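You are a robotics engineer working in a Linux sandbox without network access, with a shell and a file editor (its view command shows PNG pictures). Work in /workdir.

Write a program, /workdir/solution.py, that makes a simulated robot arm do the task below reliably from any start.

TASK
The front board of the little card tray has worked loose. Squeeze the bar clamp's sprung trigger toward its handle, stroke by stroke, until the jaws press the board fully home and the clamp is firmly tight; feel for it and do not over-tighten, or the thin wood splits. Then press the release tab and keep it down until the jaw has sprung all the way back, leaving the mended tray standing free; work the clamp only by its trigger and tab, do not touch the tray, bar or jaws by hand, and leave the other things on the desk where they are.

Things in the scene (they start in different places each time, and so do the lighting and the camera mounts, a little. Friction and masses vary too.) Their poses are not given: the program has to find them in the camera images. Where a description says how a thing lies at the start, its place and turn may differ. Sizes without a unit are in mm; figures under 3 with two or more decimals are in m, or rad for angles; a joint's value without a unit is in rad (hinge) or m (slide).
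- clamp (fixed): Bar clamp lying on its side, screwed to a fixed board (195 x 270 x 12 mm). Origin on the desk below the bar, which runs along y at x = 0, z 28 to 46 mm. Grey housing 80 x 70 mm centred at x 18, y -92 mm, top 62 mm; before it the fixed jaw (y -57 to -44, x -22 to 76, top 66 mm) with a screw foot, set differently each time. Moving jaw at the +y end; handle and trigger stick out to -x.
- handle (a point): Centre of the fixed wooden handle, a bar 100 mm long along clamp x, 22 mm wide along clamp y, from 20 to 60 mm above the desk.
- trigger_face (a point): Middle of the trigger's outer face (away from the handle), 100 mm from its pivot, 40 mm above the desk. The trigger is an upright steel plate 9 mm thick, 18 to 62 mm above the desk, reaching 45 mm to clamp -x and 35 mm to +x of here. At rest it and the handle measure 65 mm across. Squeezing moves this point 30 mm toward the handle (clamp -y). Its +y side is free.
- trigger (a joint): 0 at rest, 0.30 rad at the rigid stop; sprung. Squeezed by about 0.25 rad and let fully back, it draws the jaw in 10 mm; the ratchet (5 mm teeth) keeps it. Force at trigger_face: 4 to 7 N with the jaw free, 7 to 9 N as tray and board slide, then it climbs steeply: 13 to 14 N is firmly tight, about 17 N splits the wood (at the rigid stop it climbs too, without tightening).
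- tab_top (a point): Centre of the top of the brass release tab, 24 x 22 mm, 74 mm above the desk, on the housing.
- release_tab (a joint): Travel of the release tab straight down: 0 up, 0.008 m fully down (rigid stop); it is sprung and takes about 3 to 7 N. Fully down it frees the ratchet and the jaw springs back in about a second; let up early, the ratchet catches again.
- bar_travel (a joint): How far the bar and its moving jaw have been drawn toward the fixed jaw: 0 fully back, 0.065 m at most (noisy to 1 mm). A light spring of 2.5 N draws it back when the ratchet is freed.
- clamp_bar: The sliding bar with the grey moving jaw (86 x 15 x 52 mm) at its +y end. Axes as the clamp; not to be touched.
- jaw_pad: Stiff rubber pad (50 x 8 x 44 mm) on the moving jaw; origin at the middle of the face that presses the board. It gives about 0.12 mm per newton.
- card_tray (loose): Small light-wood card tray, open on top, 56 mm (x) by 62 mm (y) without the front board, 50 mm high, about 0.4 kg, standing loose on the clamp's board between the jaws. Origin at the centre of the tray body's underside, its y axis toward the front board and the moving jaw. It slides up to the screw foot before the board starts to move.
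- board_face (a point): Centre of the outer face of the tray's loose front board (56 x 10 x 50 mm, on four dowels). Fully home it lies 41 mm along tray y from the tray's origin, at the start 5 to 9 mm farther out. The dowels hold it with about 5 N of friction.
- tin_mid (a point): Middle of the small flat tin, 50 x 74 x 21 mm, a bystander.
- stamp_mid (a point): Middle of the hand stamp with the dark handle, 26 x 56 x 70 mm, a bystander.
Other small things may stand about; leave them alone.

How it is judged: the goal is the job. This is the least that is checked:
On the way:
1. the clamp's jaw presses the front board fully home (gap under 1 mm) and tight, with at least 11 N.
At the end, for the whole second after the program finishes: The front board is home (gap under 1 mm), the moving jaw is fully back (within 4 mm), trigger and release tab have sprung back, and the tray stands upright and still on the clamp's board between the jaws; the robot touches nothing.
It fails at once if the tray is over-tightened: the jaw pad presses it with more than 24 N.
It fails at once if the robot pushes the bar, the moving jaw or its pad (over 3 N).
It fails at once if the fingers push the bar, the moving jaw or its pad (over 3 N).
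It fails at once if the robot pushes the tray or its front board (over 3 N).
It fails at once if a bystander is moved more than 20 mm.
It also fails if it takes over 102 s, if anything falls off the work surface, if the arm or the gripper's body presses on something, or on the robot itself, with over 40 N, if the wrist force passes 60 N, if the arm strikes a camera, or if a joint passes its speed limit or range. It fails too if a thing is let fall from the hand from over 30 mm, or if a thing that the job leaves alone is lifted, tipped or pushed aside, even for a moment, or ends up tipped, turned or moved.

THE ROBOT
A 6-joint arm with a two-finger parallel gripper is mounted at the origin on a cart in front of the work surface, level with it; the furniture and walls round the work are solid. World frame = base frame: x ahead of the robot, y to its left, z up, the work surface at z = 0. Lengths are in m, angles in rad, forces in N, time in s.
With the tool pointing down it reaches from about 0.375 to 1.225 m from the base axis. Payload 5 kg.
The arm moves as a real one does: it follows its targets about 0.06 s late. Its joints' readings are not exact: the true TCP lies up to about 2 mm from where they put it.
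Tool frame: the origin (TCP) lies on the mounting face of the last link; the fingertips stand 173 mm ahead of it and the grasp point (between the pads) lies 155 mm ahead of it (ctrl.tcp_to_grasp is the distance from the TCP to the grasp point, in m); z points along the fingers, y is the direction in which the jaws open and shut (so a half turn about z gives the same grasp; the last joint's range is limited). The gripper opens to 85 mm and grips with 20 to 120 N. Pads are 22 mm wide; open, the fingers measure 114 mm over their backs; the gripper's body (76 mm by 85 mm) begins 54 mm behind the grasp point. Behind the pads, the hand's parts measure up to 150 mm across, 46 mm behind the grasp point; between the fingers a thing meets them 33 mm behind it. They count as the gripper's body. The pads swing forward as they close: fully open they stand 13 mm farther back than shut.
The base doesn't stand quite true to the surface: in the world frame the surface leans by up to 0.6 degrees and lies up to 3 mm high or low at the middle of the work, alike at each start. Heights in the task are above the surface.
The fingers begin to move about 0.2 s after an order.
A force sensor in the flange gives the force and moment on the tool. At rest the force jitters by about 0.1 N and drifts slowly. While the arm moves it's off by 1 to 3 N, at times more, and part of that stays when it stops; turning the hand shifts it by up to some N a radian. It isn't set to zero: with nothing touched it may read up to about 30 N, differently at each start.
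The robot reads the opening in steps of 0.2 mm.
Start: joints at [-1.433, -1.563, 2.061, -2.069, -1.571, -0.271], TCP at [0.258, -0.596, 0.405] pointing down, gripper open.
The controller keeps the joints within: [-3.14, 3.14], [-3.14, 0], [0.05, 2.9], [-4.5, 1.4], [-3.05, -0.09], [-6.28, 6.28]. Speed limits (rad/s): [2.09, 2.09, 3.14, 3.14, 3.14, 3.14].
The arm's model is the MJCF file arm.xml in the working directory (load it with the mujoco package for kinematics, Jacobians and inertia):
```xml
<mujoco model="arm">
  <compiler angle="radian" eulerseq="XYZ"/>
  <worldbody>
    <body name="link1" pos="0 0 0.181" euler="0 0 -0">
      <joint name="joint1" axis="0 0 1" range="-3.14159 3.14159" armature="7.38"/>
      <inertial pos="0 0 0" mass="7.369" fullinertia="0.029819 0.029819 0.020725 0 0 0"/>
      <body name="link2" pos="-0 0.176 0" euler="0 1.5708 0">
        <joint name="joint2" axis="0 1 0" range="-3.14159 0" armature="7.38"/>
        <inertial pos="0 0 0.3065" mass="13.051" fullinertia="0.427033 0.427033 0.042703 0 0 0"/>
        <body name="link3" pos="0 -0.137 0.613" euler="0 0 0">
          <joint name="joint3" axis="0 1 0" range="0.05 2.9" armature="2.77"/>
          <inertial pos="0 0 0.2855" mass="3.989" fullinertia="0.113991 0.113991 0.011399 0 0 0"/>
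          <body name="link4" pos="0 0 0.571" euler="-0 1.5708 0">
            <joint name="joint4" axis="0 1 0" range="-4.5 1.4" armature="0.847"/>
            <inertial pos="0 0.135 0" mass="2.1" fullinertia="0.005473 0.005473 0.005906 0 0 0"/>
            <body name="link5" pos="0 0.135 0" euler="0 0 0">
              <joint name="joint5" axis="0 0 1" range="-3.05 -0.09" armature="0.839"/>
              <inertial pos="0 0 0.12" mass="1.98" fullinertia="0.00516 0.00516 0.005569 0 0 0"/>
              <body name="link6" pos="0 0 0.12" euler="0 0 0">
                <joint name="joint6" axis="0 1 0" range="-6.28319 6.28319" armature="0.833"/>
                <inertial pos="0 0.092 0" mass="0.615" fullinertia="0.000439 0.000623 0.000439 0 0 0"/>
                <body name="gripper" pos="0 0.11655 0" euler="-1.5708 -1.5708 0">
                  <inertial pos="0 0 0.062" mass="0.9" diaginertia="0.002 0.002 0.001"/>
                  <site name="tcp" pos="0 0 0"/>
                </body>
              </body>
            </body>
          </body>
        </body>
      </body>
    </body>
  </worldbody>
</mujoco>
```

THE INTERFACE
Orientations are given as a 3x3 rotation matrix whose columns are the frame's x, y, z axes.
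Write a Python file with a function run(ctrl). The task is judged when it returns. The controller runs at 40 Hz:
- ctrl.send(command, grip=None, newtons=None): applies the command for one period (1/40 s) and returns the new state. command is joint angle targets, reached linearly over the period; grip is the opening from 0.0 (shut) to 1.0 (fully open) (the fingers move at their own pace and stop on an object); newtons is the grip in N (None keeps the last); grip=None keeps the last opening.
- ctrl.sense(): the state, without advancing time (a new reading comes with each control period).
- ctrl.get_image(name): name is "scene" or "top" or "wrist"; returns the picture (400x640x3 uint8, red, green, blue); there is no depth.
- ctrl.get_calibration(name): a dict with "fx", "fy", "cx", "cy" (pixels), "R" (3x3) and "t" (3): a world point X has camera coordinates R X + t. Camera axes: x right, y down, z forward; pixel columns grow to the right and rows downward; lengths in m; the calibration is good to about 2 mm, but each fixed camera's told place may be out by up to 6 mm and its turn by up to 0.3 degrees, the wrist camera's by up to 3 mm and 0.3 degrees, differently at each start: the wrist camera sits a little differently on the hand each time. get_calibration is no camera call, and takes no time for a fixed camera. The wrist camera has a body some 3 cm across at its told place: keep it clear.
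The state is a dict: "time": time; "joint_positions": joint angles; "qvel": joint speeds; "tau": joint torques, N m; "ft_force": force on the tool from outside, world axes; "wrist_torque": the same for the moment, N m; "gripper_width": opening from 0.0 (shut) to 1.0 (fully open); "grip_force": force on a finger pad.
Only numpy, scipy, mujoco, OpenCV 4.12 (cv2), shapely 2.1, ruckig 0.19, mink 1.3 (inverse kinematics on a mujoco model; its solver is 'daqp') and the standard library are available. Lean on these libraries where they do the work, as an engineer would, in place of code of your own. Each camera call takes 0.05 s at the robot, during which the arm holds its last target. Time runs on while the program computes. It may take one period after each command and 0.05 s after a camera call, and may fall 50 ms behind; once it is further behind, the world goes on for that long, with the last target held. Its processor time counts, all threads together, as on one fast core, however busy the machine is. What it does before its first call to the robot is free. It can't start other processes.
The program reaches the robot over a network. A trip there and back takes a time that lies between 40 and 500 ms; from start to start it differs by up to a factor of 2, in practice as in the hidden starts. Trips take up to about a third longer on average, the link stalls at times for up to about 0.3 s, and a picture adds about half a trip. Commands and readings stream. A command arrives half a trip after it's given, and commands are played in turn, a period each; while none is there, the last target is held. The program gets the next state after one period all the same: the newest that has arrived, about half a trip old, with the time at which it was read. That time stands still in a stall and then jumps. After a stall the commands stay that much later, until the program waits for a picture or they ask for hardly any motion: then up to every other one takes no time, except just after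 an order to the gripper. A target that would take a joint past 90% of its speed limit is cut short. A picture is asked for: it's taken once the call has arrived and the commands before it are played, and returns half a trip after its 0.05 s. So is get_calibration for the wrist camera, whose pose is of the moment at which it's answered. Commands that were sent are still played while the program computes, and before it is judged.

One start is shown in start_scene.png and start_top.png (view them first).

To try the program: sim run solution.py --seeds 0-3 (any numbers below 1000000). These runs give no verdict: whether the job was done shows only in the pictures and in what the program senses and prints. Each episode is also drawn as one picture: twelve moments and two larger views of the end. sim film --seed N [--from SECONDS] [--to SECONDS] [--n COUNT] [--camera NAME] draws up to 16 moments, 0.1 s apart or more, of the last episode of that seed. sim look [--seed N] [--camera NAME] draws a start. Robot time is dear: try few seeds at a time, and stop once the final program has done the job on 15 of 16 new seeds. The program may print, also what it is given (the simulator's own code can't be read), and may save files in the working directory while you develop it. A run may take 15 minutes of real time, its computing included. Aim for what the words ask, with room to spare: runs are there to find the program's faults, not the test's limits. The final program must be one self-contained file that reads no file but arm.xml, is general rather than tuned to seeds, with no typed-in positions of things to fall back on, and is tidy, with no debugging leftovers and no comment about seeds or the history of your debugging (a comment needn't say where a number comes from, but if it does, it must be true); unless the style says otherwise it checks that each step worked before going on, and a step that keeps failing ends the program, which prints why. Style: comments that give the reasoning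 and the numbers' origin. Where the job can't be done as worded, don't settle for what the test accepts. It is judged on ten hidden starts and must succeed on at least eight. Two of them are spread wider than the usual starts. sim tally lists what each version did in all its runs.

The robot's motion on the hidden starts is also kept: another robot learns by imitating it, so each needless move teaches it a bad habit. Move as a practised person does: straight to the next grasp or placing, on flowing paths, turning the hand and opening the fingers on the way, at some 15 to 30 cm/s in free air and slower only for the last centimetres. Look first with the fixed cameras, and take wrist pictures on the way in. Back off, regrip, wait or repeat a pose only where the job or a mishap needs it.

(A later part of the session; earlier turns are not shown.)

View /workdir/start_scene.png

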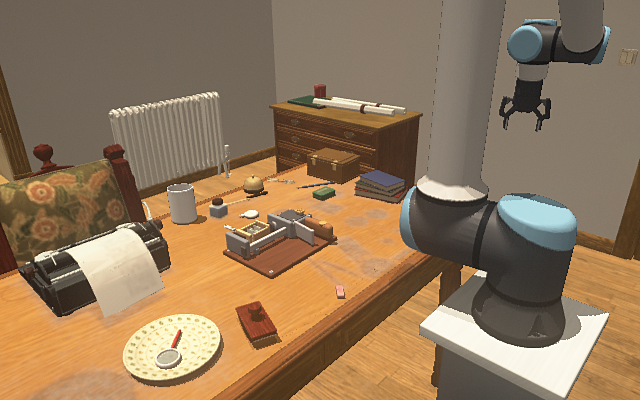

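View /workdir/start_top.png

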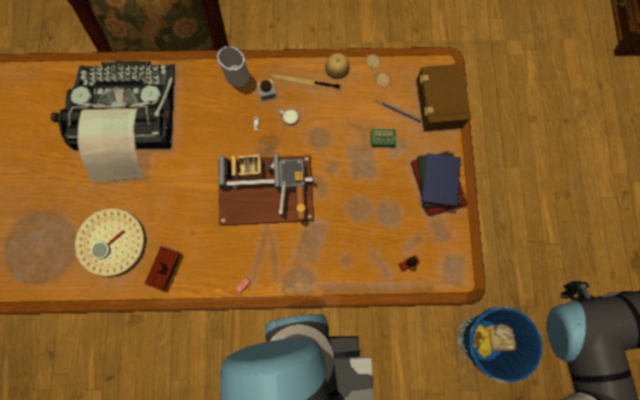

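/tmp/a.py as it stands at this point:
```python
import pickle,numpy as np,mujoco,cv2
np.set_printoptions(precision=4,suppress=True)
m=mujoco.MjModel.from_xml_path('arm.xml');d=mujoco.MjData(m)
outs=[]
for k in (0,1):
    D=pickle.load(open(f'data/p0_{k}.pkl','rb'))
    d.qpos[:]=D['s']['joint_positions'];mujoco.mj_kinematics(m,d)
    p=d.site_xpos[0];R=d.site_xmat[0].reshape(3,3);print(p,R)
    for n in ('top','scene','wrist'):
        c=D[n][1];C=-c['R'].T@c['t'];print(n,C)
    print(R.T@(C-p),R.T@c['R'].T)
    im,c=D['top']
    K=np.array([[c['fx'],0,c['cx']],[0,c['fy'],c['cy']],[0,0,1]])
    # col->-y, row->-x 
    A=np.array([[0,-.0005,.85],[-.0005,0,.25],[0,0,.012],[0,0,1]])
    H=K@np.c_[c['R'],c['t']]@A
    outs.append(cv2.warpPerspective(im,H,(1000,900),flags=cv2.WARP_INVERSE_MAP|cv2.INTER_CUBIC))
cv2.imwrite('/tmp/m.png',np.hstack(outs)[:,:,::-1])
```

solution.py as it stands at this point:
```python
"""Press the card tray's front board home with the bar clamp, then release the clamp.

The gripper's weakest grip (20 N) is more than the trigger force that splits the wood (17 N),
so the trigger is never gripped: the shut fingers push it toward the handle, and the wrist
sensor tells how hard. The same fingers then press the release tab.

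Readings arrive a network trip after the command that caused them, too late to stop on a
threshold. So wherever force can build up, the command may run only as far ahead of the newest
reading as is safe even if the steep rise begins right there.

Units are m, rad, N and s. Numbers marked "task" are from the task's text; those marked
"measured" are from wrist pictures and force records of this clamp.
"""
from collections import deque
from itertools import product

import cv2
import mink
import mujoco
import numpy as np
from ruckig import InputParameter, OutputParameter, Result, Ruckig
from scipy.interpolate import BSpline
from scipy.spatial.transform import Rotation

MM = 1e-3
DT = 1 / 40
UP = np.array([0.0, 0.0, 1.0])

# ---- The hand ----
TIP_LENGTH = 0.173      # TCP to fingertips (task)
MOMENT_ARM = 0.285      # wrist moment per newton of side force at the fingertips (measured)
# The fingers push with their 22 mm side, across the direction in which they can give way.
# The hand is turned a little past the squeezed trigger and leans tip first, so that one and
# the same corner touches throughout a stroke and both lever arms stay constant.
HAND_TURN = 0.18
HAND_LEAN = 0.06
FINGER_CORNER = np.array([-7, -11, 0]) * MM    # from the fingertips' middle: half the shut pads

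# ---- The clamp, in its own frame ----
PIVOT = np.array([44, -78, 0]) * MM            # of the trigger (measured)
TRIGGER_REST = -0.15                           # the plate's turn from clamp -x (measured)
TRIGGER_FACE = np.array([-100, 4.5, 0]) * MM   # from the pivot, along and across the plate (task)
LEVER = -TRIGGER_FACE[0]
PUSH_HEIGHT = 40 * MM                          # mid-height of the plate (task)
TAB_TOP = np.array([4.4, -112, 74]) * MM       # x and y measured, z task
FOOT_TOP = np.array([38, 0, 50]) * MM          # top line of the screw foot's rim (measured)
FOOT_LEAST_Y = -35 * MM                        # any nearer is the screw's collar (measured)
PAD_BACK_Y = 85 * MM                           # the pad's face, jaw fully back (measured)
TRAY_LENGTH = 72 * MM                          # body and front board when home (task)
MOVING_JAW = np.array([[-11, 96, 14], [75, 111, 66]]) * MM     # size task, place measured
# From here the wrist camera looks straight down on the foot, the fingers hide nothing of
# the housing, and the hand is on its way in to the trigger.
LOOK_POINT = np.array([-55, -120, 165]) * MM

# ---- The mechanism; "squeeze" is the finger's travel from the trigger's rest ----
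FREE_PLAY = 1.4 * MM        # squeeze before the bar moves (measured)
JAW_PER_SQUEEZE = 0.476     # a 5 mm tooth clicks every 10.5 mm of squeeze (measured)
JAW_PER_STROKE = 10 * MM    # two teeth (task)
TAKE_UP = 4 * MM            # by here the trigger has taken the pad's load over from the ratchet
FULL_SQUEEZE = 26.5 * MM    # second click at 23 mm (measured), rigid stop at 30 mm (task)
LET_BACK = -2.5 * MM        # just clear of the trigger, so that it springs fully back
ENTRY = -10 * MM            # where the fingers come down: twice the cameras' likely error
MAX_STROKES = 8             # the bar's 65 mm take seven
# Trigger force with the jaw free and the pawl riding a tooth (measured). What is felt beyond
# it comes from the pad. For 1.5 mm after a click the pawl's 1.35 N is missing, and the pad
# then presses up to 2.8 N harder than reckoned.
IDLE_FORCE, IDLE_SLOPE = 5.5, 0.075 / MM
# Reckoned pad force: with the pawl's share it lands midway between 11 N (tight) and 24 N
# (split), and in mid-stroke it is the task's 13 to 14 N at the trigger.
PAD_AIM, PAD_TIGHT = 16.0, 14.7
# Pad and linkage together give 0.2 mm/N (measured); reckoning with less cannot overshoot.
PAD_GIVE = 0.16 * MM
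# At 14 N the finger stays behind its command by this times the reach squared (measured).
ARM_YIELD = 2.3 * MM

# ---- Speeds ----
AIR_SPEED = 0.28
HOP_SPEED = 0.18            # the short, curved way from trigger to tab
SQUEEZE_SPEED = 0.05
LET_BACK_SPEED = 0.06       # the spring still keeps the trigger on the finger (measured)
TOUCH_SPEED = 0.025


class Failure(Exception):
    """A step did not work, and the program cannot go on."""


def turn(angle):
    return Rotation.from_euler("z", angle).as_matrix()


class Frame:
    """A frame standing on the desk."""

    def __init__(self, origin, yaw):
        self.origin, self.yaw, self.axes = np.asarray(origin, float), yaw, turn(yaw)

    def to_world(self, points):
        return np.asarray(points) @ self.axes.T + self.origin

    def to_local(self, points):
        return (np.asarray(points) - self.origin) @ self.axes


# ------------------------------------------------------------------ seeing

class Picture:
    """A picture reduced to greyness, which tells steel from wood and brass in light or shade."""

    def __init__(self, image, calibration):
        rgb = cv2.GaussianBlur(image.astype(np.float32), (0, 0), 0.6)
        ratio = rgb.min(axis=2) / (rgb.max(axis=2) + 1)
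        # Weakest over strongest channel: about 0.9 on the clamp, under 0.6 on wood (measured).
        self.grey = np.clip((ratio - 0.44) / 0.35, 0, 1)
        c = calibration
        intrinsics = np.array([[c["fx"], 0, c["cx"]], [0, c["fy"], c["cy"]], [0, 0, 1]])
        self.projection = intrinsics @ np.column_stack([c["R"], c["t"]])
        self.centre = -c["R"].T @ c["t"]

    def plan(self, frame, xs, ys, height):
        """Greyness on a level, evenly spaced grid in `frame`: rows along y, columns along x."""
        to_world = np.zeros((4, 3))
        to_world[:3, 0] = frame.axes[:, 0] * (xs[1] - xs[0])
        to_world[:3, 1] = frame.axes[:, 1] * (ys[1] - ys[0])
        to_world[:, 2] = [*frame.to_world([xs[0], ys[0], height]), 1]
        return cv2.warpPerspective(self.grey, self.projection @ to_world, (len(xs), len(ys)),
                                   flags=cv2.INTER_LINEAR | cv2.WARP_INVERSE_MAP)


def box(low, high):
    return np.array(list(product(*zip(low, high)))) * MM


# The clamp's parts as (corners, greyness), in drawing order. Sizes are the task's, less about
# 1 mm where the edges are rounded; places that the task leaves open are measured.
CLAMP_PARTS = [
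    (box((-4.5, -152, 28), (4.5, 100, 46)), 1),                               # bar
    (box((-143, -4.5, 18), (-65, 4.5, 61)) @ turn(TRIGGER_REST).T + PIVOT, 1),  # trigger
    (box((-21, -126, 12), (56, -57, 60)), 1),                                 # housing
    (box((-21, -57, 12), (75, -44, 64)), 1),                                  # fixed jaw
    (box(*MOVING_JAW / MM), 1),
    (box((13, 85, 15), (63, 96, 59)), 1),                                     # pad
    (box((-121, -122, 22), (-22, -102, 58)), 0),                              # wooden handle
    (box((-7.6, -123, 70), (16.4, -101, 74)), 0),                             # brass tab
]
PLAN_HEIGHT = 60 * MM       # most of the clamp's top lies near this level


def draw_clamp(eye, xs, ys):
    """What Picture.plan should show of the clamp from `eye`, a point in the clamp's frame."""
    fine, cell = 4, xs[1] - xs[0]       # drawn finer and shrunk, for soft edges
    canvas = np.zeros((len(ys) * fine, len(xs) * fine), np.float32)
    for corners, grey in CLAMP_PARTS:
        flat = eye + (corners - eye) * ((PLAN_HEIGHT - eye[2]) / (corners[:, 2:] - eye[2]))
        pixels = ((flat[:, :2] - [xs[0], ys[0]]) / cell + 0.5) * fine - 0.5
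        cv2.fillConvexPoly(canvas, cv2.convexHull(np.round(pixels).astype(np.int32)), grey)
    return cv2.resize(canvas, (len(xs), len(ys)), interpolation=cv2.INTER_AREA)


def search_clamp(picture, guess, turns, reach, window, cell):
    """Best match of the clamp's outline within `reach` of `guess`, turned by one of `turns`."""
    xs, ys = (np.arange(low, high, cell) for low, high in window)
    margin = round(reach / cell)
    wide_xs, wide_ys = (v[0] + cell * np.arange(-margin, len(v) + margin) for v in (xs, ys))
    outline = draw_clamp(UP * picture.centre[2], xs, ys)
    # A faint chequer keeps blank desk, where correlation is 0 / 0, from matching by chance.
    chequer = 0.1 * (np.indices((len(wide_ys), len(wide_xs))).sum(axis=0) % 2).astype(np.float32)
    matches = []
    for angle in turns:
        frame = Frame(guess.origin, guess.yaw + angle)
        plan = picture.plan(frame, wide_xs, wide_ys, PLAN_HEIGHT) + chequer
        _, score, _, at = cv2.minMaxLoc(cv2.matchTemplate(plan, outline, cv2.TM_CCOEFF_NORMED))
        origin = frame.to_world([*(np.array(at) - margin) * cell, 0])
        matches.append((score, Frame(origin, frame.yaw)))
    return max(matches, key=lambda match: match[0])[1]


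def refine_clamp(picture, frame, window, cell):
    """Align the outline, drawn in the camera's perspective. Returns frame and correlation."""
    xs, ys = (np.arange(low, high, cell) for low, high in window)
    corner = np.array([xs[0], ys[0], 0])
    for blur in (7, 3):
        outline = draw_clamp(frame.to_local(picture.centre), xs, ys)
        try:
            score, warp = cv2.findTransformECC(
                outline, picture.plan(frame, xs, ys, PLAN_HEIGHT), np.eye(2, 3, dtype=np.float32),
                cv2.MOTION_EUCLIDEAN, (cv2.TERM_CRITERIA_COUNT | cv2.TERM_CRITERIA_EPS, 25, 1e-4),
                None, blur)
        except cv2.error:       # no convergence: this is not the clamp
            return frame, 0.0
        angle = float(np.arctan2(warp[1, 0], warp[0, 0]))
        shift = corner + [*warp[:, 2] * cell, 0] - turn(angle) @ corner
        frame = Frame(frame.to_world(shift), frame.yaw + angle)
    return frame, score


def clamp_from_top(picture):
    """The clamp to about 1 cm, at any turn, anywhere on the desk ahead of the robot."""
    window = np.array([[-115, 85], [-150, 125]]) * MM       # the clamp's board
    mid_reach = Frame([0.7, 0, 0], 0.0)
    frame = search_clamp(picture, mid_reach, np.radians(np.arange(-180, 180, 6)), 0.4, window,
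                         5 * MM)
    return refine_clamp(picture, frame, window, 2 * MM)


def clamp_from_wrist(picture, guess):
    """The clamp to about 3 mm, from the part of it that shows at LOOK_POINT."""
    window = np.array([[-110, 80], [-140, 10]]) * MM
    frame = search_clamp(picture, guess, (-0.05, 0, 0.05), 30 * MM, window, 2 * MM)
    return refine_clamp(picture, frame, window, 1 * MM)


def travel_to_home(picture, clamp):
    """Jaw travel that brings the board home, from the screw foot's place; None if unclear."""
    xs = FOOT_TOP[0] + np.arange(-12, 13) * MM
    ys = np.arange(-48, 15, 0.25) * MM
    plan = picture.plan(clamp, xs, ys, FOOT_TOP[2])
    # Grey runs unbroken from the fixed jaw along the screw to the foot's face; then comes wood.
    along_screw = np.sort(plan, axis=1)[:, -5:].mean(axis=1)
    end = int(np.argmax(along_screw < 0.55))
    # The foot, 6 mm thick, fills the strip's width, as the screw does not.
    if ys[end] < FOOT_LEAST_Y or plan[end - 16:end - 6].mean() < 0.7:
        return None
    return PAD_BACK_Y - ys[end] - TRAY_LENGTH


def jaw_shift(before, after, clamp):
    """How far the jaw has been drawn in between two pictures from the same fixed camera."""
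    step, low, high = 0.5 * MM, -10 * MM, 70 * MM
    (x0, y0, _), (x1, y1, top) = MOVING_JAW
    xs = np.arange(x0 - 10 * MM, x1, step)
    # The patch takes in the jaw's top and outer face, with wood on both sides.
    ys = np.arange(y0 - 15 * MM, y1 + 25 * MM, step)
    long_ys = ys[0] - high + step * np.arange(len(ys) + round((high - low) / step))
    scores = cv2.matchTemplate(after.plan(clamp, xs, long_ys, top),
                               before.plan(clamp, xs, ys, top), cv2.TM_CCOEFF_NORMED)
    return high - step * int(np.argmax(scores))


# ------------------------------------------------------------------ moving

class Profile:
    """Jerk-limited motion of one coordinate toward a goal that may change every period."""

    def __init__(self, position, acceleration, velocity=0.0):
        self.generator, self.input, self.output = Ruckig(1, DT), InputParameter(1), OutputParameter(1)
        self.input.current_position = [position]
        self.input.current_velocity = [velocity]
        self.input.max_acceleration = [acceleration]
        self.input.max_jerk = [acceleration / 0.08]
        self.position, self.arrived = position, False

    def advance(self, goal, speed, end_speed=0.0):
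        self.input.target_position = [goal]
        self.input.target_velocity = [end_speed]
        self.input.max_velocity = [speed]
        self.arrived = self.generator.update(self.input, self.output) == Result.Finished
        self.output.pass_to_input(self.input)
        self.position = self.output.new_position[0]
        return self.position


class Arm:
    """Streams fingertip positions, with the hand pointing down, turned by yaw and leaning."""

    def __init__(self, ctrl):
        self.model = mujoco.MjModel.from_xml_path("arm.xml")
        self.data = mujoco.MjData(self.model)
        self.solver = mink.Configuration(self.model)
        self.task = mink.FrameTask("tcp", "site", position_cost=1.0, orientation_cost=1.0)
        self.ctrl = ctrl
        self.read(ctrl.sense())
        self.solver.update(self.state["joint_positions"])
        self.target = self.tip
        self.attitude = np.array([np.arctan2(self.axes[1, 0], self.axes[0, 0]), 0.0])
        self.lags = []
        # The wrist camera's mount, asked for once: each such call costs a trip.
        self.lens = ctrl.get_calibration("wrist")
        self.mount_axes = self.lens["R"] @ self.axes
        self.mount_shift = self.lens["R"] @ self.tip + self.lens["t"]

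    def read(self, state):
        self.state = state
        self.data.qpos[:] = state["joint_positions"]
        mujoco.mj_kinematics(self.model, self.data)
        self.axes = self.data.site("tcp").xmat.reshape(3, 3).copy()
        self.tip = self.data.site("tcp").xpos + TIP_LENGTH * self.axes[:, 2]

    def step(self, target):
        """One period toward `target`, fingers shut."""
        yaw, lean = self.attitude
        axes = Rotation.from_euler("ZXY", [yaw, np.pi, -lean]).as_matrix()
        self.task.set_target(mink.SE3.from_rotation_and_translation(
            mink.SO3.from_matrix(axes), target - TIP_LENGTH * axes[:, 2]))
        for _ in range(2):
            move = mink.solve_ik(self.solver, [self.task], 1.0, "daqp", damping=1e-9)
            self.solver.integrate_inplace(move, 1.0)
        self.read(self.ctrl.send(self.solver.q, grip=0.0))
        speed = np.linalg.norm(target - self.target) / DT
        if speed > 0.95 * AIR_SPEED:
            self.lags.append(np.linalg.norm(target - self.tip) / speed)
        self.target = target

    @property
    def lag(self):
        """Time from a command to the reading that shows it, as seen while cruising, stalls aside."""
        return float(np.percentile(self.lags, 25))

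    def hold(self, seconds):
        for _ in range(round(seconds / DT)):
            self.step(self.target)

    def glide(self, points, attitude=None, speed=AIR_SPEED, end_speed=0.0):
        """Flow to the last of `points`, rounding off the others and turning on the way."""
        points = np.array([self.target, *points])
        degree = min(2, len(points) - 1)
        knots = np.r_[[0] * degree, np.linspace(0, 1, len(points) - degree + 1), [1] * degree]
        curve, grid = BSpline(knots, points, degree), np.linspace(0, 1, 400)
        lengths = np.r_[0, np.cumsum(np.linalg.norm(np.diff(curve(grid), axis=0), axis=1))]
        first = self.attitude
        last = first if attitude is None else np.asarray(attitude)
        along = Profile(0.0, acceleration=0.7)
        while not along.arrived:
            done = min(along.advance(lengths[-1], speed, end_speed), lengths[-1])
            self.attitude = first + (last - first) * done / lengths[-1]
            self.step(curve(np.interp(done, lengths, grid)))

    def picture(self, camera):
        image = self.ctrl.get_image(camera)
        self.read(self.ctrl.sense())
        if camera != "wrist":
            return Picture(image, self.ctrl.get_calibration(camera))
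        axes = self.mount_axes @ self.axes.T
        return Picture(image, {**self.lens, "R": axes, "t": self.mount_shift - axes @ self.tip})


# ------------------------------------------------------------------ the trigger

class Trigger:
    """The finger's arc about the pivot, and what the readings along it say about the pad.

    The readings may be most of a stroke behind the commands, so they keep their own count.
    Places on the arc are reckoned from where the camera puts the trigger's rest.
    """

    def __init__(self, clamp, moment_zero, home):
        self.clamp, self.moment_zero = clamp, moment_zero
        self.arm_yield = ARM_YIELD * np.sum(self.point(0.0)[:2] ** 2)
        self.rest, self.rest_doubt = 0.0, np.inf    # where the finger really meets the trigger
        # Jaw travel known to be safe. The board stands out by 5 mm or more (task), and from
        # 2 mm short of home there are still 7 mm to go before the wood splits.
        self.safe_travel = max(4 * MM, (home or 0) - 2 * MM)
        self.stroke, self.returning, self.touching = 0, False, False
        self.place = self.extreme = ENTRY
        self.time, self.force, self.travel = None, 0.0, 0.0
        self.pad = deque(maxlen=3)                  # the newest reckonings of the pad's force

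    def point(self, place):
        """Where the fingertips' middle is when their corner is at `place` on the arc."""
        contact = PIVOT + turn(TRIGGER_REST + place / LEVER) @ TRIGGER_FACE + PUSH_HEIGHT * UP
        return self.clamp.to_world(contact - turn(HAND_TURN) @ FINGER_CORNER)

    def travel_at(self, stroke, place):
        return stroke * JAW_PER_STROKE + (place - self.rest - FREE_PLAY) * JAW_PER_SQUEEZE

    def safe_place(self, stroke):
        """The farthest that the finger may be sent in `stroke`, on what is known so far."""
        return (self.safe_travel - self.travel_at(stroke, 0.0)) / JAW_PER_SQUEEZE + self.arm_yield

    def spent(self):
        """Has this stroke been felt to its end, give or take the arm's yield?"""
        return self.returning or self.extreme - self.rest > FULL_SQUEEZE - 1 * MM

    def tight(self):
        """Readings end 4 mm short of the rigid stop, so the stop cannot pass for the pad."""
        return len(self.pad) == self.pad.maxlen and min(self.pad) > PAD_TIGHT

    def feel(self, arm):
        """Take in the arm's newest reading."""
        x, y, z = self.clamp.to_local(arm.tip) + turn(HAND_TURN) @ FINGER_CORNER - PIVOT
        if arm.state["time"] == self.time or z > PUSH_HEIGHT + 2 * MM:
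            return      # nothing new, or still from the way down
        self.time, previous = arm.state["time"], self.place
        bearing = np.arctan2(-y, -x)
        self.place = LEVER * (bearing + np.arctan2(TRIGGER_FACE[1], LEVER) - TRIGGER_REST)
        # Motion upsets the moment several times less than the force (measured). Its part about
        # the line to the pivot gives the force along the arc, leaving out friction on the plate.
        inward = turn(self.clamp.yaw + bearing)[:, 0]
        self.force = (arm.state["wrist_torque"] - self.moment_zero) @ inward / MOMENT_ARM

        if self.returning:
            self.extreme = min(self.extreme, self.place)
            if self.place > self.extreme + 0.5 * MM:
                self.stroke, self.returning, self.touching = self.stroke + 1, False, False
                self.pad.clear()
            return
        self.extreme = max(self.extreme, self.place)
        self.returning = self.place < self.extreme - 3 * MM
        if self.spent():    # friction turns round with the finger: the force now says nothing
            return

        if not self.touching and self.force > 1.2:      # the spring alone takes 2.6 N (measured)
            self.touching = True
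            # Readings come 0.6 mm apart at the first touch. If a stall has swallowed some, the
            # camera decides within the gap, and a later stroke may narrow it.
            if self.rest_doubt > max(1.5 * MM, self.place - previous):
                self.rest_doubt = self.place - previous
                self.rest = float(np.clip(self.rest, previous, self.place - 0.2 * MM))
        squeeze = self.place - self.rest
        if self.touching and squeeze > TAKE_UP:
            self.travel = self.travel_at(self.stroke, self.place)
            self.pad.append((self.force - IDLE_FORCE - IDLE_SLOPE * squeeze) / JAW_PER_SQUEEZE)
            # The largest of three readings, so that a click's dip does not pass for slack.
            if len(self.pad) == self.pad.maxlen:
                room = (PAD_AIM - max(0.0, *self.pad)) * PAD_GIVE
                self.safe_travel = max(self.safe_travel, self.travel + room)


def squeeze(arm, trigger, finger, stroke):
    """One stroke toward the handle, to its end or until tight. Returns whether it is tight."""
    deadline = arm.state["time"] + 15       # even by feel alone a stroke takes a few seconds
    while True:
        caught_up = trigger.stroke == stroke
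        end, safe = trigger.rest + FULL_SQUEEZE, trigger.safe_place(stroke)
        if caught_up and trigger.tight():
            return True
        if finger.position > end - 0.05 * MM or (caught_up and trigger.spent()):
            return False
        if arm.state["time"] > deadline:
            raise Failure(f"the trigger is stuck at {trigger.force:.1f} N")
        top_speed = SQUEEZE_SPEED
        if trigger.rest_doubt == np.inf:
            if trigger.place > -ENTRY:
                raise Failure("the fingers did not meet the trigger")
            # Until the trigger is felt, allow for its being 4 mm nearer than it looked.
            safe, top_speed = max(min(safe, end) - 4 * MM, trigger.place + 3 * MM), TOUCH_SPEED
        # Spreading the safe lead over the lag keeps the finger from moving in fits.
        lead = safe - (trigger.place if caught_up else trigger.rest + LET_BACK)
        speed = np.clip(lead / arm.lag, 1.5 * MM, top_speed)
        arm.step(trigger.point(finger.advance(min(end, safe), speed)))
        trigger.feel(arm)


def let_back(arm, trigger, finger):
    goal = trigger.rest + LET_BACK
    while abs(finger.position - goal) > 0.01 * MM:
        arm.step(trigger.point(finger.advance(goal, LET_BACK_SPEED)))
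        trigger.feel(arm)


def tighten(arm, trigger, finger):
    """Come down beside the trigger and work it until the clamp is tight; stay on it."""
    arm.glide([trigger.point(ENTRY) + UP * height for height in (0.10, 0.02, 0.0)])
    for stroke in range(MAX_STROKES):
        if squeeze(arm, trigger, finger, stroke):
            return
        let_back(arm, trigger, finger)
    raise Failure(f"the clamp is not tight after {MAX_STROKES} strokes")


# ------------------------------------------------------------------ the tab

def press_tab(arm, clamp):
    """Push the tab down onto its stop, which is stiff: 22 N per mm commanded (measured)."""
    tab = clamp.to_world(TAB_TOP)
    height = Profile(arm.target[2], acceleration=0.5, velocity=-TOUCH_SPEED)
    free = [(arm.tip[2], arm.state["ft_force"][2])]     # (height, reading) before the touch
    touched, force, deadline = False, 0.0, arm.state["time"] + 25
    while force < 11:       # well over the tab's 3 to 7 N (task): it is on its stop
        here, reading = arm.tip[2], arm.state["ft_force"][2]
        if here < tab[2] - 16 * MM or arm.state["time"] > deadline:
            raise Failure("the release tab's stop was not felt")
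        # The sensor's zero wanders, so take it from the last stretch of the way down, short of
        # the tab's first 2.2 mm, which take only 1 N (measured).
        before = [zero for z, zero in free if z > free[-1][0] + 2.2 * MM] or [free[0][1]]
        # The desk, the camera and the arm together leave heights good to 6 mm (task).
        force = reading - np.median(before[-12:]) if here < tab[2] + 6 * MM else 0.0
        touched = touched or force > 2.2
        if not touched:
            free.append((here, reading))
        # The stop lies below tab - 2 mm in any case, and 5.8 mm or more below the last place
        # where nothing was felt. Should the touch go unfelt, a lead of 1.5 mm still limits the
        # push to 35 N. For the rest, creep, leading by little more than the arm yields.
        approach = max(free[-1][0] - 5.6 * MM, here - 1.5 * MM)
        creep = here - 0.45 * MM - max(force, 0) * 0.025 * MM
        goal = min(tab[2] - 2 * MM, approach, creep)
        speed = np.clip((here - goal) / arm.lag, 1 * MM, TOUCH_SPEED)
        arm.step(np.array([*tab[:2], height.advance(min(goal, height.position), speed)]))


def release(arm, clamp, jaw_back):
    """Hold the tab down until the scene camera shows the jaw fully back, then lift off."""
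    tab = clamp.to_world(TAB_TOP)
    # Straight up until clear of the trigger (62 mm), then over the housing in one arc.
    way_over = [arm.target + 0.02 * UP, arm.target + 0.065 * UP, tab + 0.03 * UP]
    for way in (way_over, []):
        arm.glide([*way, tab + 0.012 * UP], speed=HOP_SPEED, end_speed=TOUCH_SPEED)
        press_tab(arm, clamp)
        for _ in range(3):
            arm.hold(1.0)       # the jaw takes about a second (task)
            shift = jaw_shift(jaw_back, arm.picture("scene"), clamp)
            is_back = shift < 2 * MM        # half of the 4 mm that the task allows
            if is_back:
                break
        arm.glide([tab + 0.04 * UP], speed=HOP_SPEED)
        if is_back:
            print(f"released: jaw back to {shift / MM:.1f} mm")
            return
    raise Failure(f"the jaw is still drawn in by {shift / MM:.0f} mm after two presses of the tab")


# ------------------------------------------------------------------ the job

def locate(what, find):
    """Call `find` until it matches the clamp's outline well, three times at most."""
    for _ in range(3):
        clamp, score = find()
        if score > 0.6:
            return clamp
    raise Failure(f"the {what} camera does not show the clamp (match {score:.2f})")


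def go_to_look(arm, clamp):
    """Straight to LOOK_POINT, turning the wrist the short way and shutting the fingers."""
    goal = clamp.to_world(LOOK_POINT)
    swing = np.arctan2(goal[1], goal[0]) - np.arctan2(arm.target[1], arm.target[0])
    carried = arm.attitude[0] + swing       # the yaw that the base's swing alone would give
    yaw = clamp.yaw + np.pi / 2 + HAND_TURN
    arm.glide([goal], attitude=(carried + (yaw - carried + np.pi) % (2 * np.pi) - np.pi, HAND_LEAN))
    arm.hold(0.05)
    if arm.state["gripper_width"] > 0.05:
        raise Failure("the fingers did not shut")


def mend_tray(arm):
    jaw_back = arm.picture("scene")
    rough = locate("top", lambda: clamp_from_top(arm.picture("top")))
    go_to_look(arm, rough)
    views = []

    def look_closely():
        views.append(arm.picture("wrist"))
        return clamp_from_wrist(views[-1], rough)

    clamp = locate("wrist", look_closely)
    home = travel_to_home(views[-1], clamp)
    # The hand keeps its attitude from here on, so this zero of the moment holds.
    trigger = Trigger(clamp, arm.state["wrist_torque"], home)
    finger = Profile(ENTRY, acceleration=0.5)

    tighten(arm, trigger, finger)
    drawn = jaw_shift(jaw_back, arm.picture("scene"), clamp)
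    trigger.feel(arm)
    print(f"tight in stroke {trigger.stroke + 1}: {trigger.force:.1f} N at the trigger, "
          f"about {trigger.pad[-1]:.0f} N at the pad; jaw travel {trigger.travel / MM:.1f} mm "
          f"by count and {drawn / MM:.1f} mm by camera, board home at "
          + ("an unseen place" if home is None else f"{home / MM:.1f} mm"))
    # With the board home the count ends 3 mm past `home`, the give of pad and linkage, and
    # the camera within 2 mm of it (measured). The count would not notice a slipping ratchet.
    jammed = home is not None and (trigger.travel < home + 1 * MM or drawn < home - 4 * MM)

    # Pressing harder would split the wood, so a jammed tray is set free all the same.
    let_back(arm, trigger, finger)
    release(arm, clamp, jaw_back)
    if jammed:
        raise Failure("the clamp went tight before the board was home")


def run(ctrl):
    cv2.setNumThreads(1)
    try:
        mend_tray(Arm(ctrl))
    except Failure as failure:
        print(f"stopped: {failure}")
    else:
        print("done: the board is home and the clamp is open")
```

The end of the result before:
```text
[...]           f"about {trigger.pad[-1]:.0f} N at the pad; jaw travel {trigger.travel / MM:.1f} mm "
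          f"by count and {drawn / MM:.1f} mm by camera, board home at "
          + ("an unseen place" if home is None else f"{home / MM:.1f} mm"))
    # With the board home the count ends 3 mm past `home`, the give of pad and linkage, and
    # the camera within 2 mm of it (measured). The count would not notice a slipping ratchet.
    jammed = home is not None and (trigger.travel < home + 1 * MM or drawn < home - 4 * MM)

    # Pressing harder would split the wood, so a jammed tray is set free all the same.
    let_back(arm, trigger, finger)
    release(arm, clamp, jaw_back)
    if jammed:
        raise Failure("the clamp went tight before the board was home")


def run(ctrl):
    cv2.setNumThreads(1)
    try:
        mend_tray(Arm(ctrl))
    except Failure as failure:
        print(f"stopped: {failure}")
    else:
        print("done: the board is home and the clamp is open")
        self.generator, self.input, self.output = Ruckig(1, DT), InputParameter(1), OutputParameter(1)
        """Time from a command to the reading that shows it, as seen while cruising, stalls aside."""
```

```bash
cd /workdir; python - <<'E'
s=open('solution.py').read()
def rep(a,b):
    global s
    assert s.count(a)==1,a
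    s=s.replace(a,b)
rep("""        self.time, previous = arm.state["time"], self.place
""","""        self.time, previous, was_free = arm.state["time"], self.place, self.force < TOUCH_FORCE
""")
rep("self.force > 1.2:      # the spring alone takes 2.6 N (measured)","self.force >= TOUCH_FORCE:")
rep("if self.rest_doubt > max(","if was_free and self.rest_doubt > max(")
rep("MAX_STROKES = 8 ","TOUCH_FORCE = 1.2           # half of what the trigger's spring alone takes (measured)\nMAX_STROKES = 8 ")
rep("""        arm.step(trigger.point(finger.advance(min(end, safe), speed)))
""","""        goal = max(min(end, safe), finger.position)     # never back in mid-stroke
        arm.step(trigger.point(finger.advance(goal, speed)))
""")
rep("def squeeze(","def squeeze_once(");rep("if squeeze(arm","if squeeze_once(arm")
rep("""# it comes from the pad. For 1.5 mm after a click the pawl's 1.35 N is missing, and the pad
# then presses up to 2.8 N harder than reckoned.""","""# it comes from the pad. For 3 mm of squeeze after a click the pawl's 1.35 N is missing, and
# the pad then presses up to 2.8 N harder than reckoned.""")
rep("# The desk, the camera and the arm together leave heights good to 6 mm (task).","# The desk's height and lean and the arm's error add up to about 6 mm (task).")
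rep("""        self.generator, self.input, self.output = Ruckig(1, DT), InputParameter(1), OutputParameter(1)
""","""        self.generator = Ruckig(1, DT)
        self.input, self.output = InputParameter(1), OutputParameter(1)
""")
rep("Time from a command to the reading that shows it, as seen while cruising, stalls aside.","Time from a command to the reading that shows it while cruising, stalls aside.")
rep("1 mm where the edges are rounded; places that the task leaves open are measured.","1 mm where the edges are rounded; what the task leaves open is measured.")
rep("# Weakest over strongest channel: about 0.9 on the clamp, under 0.6 on wood (measured).","# Weakest over strongest channel is near 1 on grey and mostly under a half on wood;\n        # the ramp between them leaves room for tinted light.")
open('solution.py','w').write(s)
E
sim run solution.py --seeds 200-203
```

```text
seed 200: ran (20.41 s, 0.08 s of it while the program computed)
  peaks (forces smoothed over 0.04 s; joint_speed as a share of its limit): {'wrist_N': 14.99, 'joint_speed': 0.35}
  printed:
    tight in stroke 4: 14.6 N at the trigger, about 15 N at the pad; jaw travel 40.8 mm by count and 37.5 mm by camera, board home at 38.0 mm
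    released: jaw back to -0.5 mm
    done: the board is home and the clamp is open
seed 201: ran (18.49 s, 0.07 s of it while the program computed)
  peaks (forces smoothed over 0.04 s; joint_speed as a share of its limit): {'wrist_N': 21.88, 'joint_speed': 0.35}
  printed:
    tight in stroke 4: 13.2 N at the trigger, about 15 N at the pad; jaw travel 33.2 mm by count and 30.0 mm by camera, board home at 30.8 mm
    released: jaw back to 0.0 mm
    done: the board is home and the clamp is open
seed 202: ran (18.98 s, 0.07 s of it while the program computed)
  peaks (forces smoothed over 0.04 s; joint_speed as a share of its limit): {'wrist_N': 20.02, 'joint_speed': 0.3}
  printed:
    tight in stroke 4: 13.4 N at the trigger, about 15 N at the pad; jaw travel 33.8 mm by count and 30.0 mm by camera, board home at 31.0 mm
    released: jaw back to 0.0 mm
    done: the board is home and the clamp is open
seed 203: ran (19.19 s, 0.07 s of it while the program computed)
  peaks (forces smoothed over 0.04 s; joint_speed as a share of its limit): {'wrist_N': 19.04, 'joint_speed': 0.28}
  printed:
    tight in stroke 4: 13.8 N at the trigger, about 16 N at the pad; jaw travel 34.1 mm by count and 31.5 mm by camera, board home at 31.8 mm
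    released: jaw back to -0.5 mm
    done: the board is home and the clamp is open
seed 200 drawn, picture: /workdir/pics/film_19_200.png
seed 201 drawn, picture: /workdir/pics/film_19_201.png
seed 202 drawn, picture: /workdir/pics/film_19_202.png
seed 203 drawn, picture: /workdir/pics/film_19_203.png
4 run
```

View /workdir/pics/film_19_200.png

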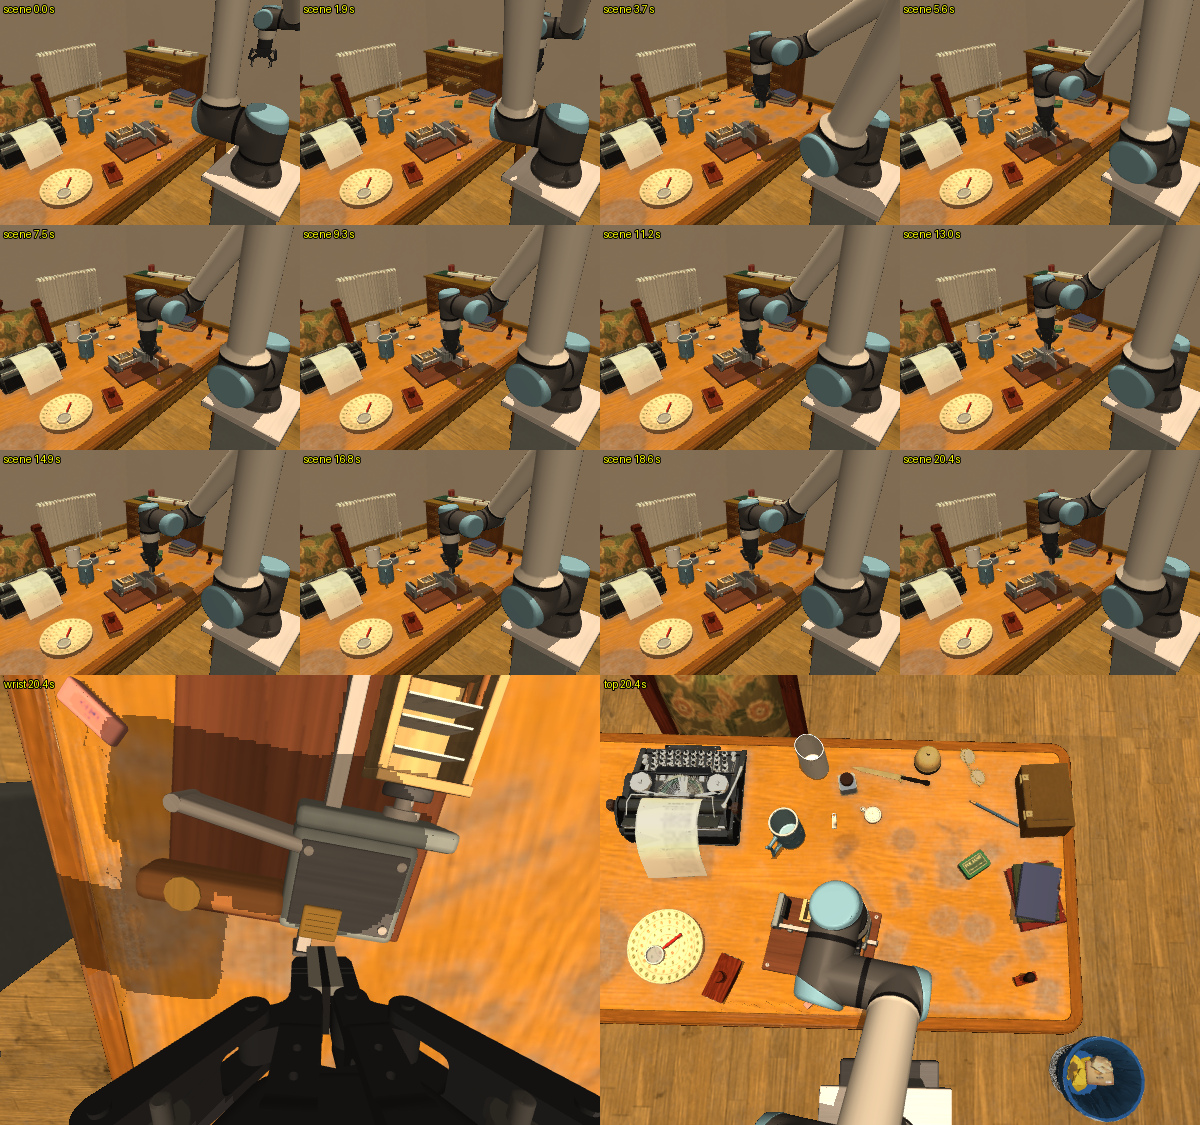

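```bash
cd /workdir; sim run solution.py --seeds 204-209 | grep -v drawn; sim run solution.py --seeds 210-215 | grep -v drawn; sim film --seed 200 --from 9 --to 13.5 --n 4 --camera wrist
```

```text
seed 204: ran (22.28 s, 0.07 s of it while the program computed)
  peaks (forces smoothed over 0.04 s; joint_speed as a share of its limit): {'wrist_N': 20.82, 'joint_speed': 0.3}
  printed:
    tight in stroke 4: 13.9 N at the trigger, about 16 N at the pad; jaw travel 35.4 mm by count and 32.5 mm by camera, board home at 32.8 mm
    released: jaw back to -0.5 mm
    done: the board is home and the clamp is open
seed 205: ran (19.15 s, 0.08 s of it while the program computed)
  peaks (forces smoothed over 0.04 s; joint_speed as a share of its limit): {'wrist_N': 20.0, 'joint_speed': 0.35}
  printed:
    tight in stroke 4: 13.7 N at the trigger, about 16 N at the pad; jaw travel 33.6 mm by count and 29.5 mm by camera, board home at 30.2 mm
    released: jaw back to -0.5 mm
    done: the board is home and the clamp is open
seed 206: ran (20.91 s, 0.14 s of it while the program computed)
  peaks (forces smoothed over 0.04 s; joint_speed as a share of its limit): {'wrist_N': 18.35, 'joint_speed': 0.34}
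  printed:
    tight in stroke 4: 13.8 N at the trigger, about 16 N at the pad; jaw travel 34.9 mm by count and 31.0 mm by camera, board home at 32.0 mm
    released: jaw back to 0.0 mm
    done: the board is home and the clamp is open
seed 207: ran (18.53 s, 0.09 s of it while the program computed)
  peaks (forces smoothed over 0.04 s; joint_speed as a share of its limit): {'wrist_N': 21.41, 'joint_speed': 0.35}
  printed:
    tight in stroke 4: 13.8 N at the trigger, about 16 N at the pad; jaw travel 33.5 mm by count and 31.5 mm by camera, board home at 30.2 mm
    released: jaw back to -0.5 mm
    done: the board is home and the clamp is open
seed 208: ran (22.04 s, 0.07 s of it while the program computed)
  peaks (forces smoothed over 0.04 s; joint_speed as a share of its limit): {'wrist_N': 22.07, 'joint_speed': 0.32}
  printed:
    tight in stroke 5: 13.5 N at the trigger, about 15 N at the pad; jaw travel 43.0 mm by count and 40.5 mm by camera, board home at 39.7 mm
    released: jaw back to 0.0 mm
    done: the board is home and the clamp is open
seed 209: ran (21.9 s, 0.07 s of it while the program computed)
  peaks (forces smoothed over 0.04 s; joint_speed as a share of its limit): {'wrist_N': 22.72, 'joint_speed': 0.34}
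  printed:
    tight in stroke 4: 14.4 N at the trigger, about 15 N at the pad; jaw travel 40.8 mm by count and 37.5 mm by camera, board home at 37.5 mm
    released: jaw back to -0.5 mm
    done: the board is home and the clamp is open
6 run
seed 210: ran (19.93 s, 0.08 s of it while the program computed)
  peaks (forces smoothed over 0.04 s; joint_speed as a share of its limit): {'wrist_N': 21.28, 'joint_speed': 0.38}
  printed:
    tight in stroke 4: 14.0 N at the trigger, about 15 N at the pad; jaw travel 37.6 mm by count and 33.5 mm by camera, board home at 35.0 mm
    released: jaw back to 0.0 mm
    done: the board is home and the clamp is open
seed 211: ran (20.94 s, 0.08 s of it while the program computed)
  peaks (forces smoothed over 0.04 s; joint_speed as a share of its limit): {'wrist_N': 19.77, 'joint_speed': 0.39}
  printed:
    tight in stroke 4: 14.0 N at the trigger, about 15 N at the pad; jaw travel 37.9 mm by count and 34.5 mm by camera, board home at 34.0 mm
    released: jaw back to 0.0 mm
    done: the board is home and the clamp is open
seed 212: ran (19.83 s, 0.07 s of it while the program computed)
  peaks (forces smoothed over 0.04 s; joint_speed as a share of its limit): {'wrist_N': 21.65, 'joint_speed': 0.39}
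  printed:
    tight in stroke 4: 13.8 N at the trigger, about 15 N at the pad; jaw travel 35.7 mm by count and 32.0 mm by camera, board home at 33.0 mm
    released: jaw back to 0.0 mm
    done: the board is home and the clamp is open
seed 213: ran (20.42 s, 0.08 s of it while the program computed)
  peaks (forces smoothed over 0.04 s; joint_speed as a share of its limit): {'wrist_N': 19.4, 'joint_speed': 0.31}
  printed:
    tight in stroke 5: 13.7 N at the trigger, about 16 N at the pad; jaw travel 44.0 mm by count and 41.0 mm by camera, board home at 41.2 mm
    released: jaw back to -0.5 mm
    done: the board is home and the clamp is open
seed 214: ran (25.93 s, 0.07 s of it while the program computed)
  peaks (forces smoothed over 0.04 s; joint_speed as a share of its limit): {'wrist_N': 17.78, 'joint_speed': 0.31}
  printed:
    tight in stroke 4: 13.8 N at the trigger, about 15 N at the pad; jaw travel 37.0 mm by count and 33.5 mm by camera, board home at 33.5 mm
    released: jaw back to 0.0 mm
    done: the board is home and the clamp is open
seed 215: ran (25.49 s, 0.07 s of it while the program computed)
  peaks (forces smoothed over 0.04 s; joint_speed as a share of its limit): {'wrist_N': 17.31, 'joint_speed': 0.43}
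  printed:
    tight in stroke 5: 14.4 N at the trigger, about 18 N at the pad; jaw travel 41.9 mm by count and 37.5 mm by camera, board home at 38.3 mm
    released: jaw back to 0.0 mm
    done: the board is home and the clamp is open
6 run
picture: /workdir/pics/part_0_200.png
```

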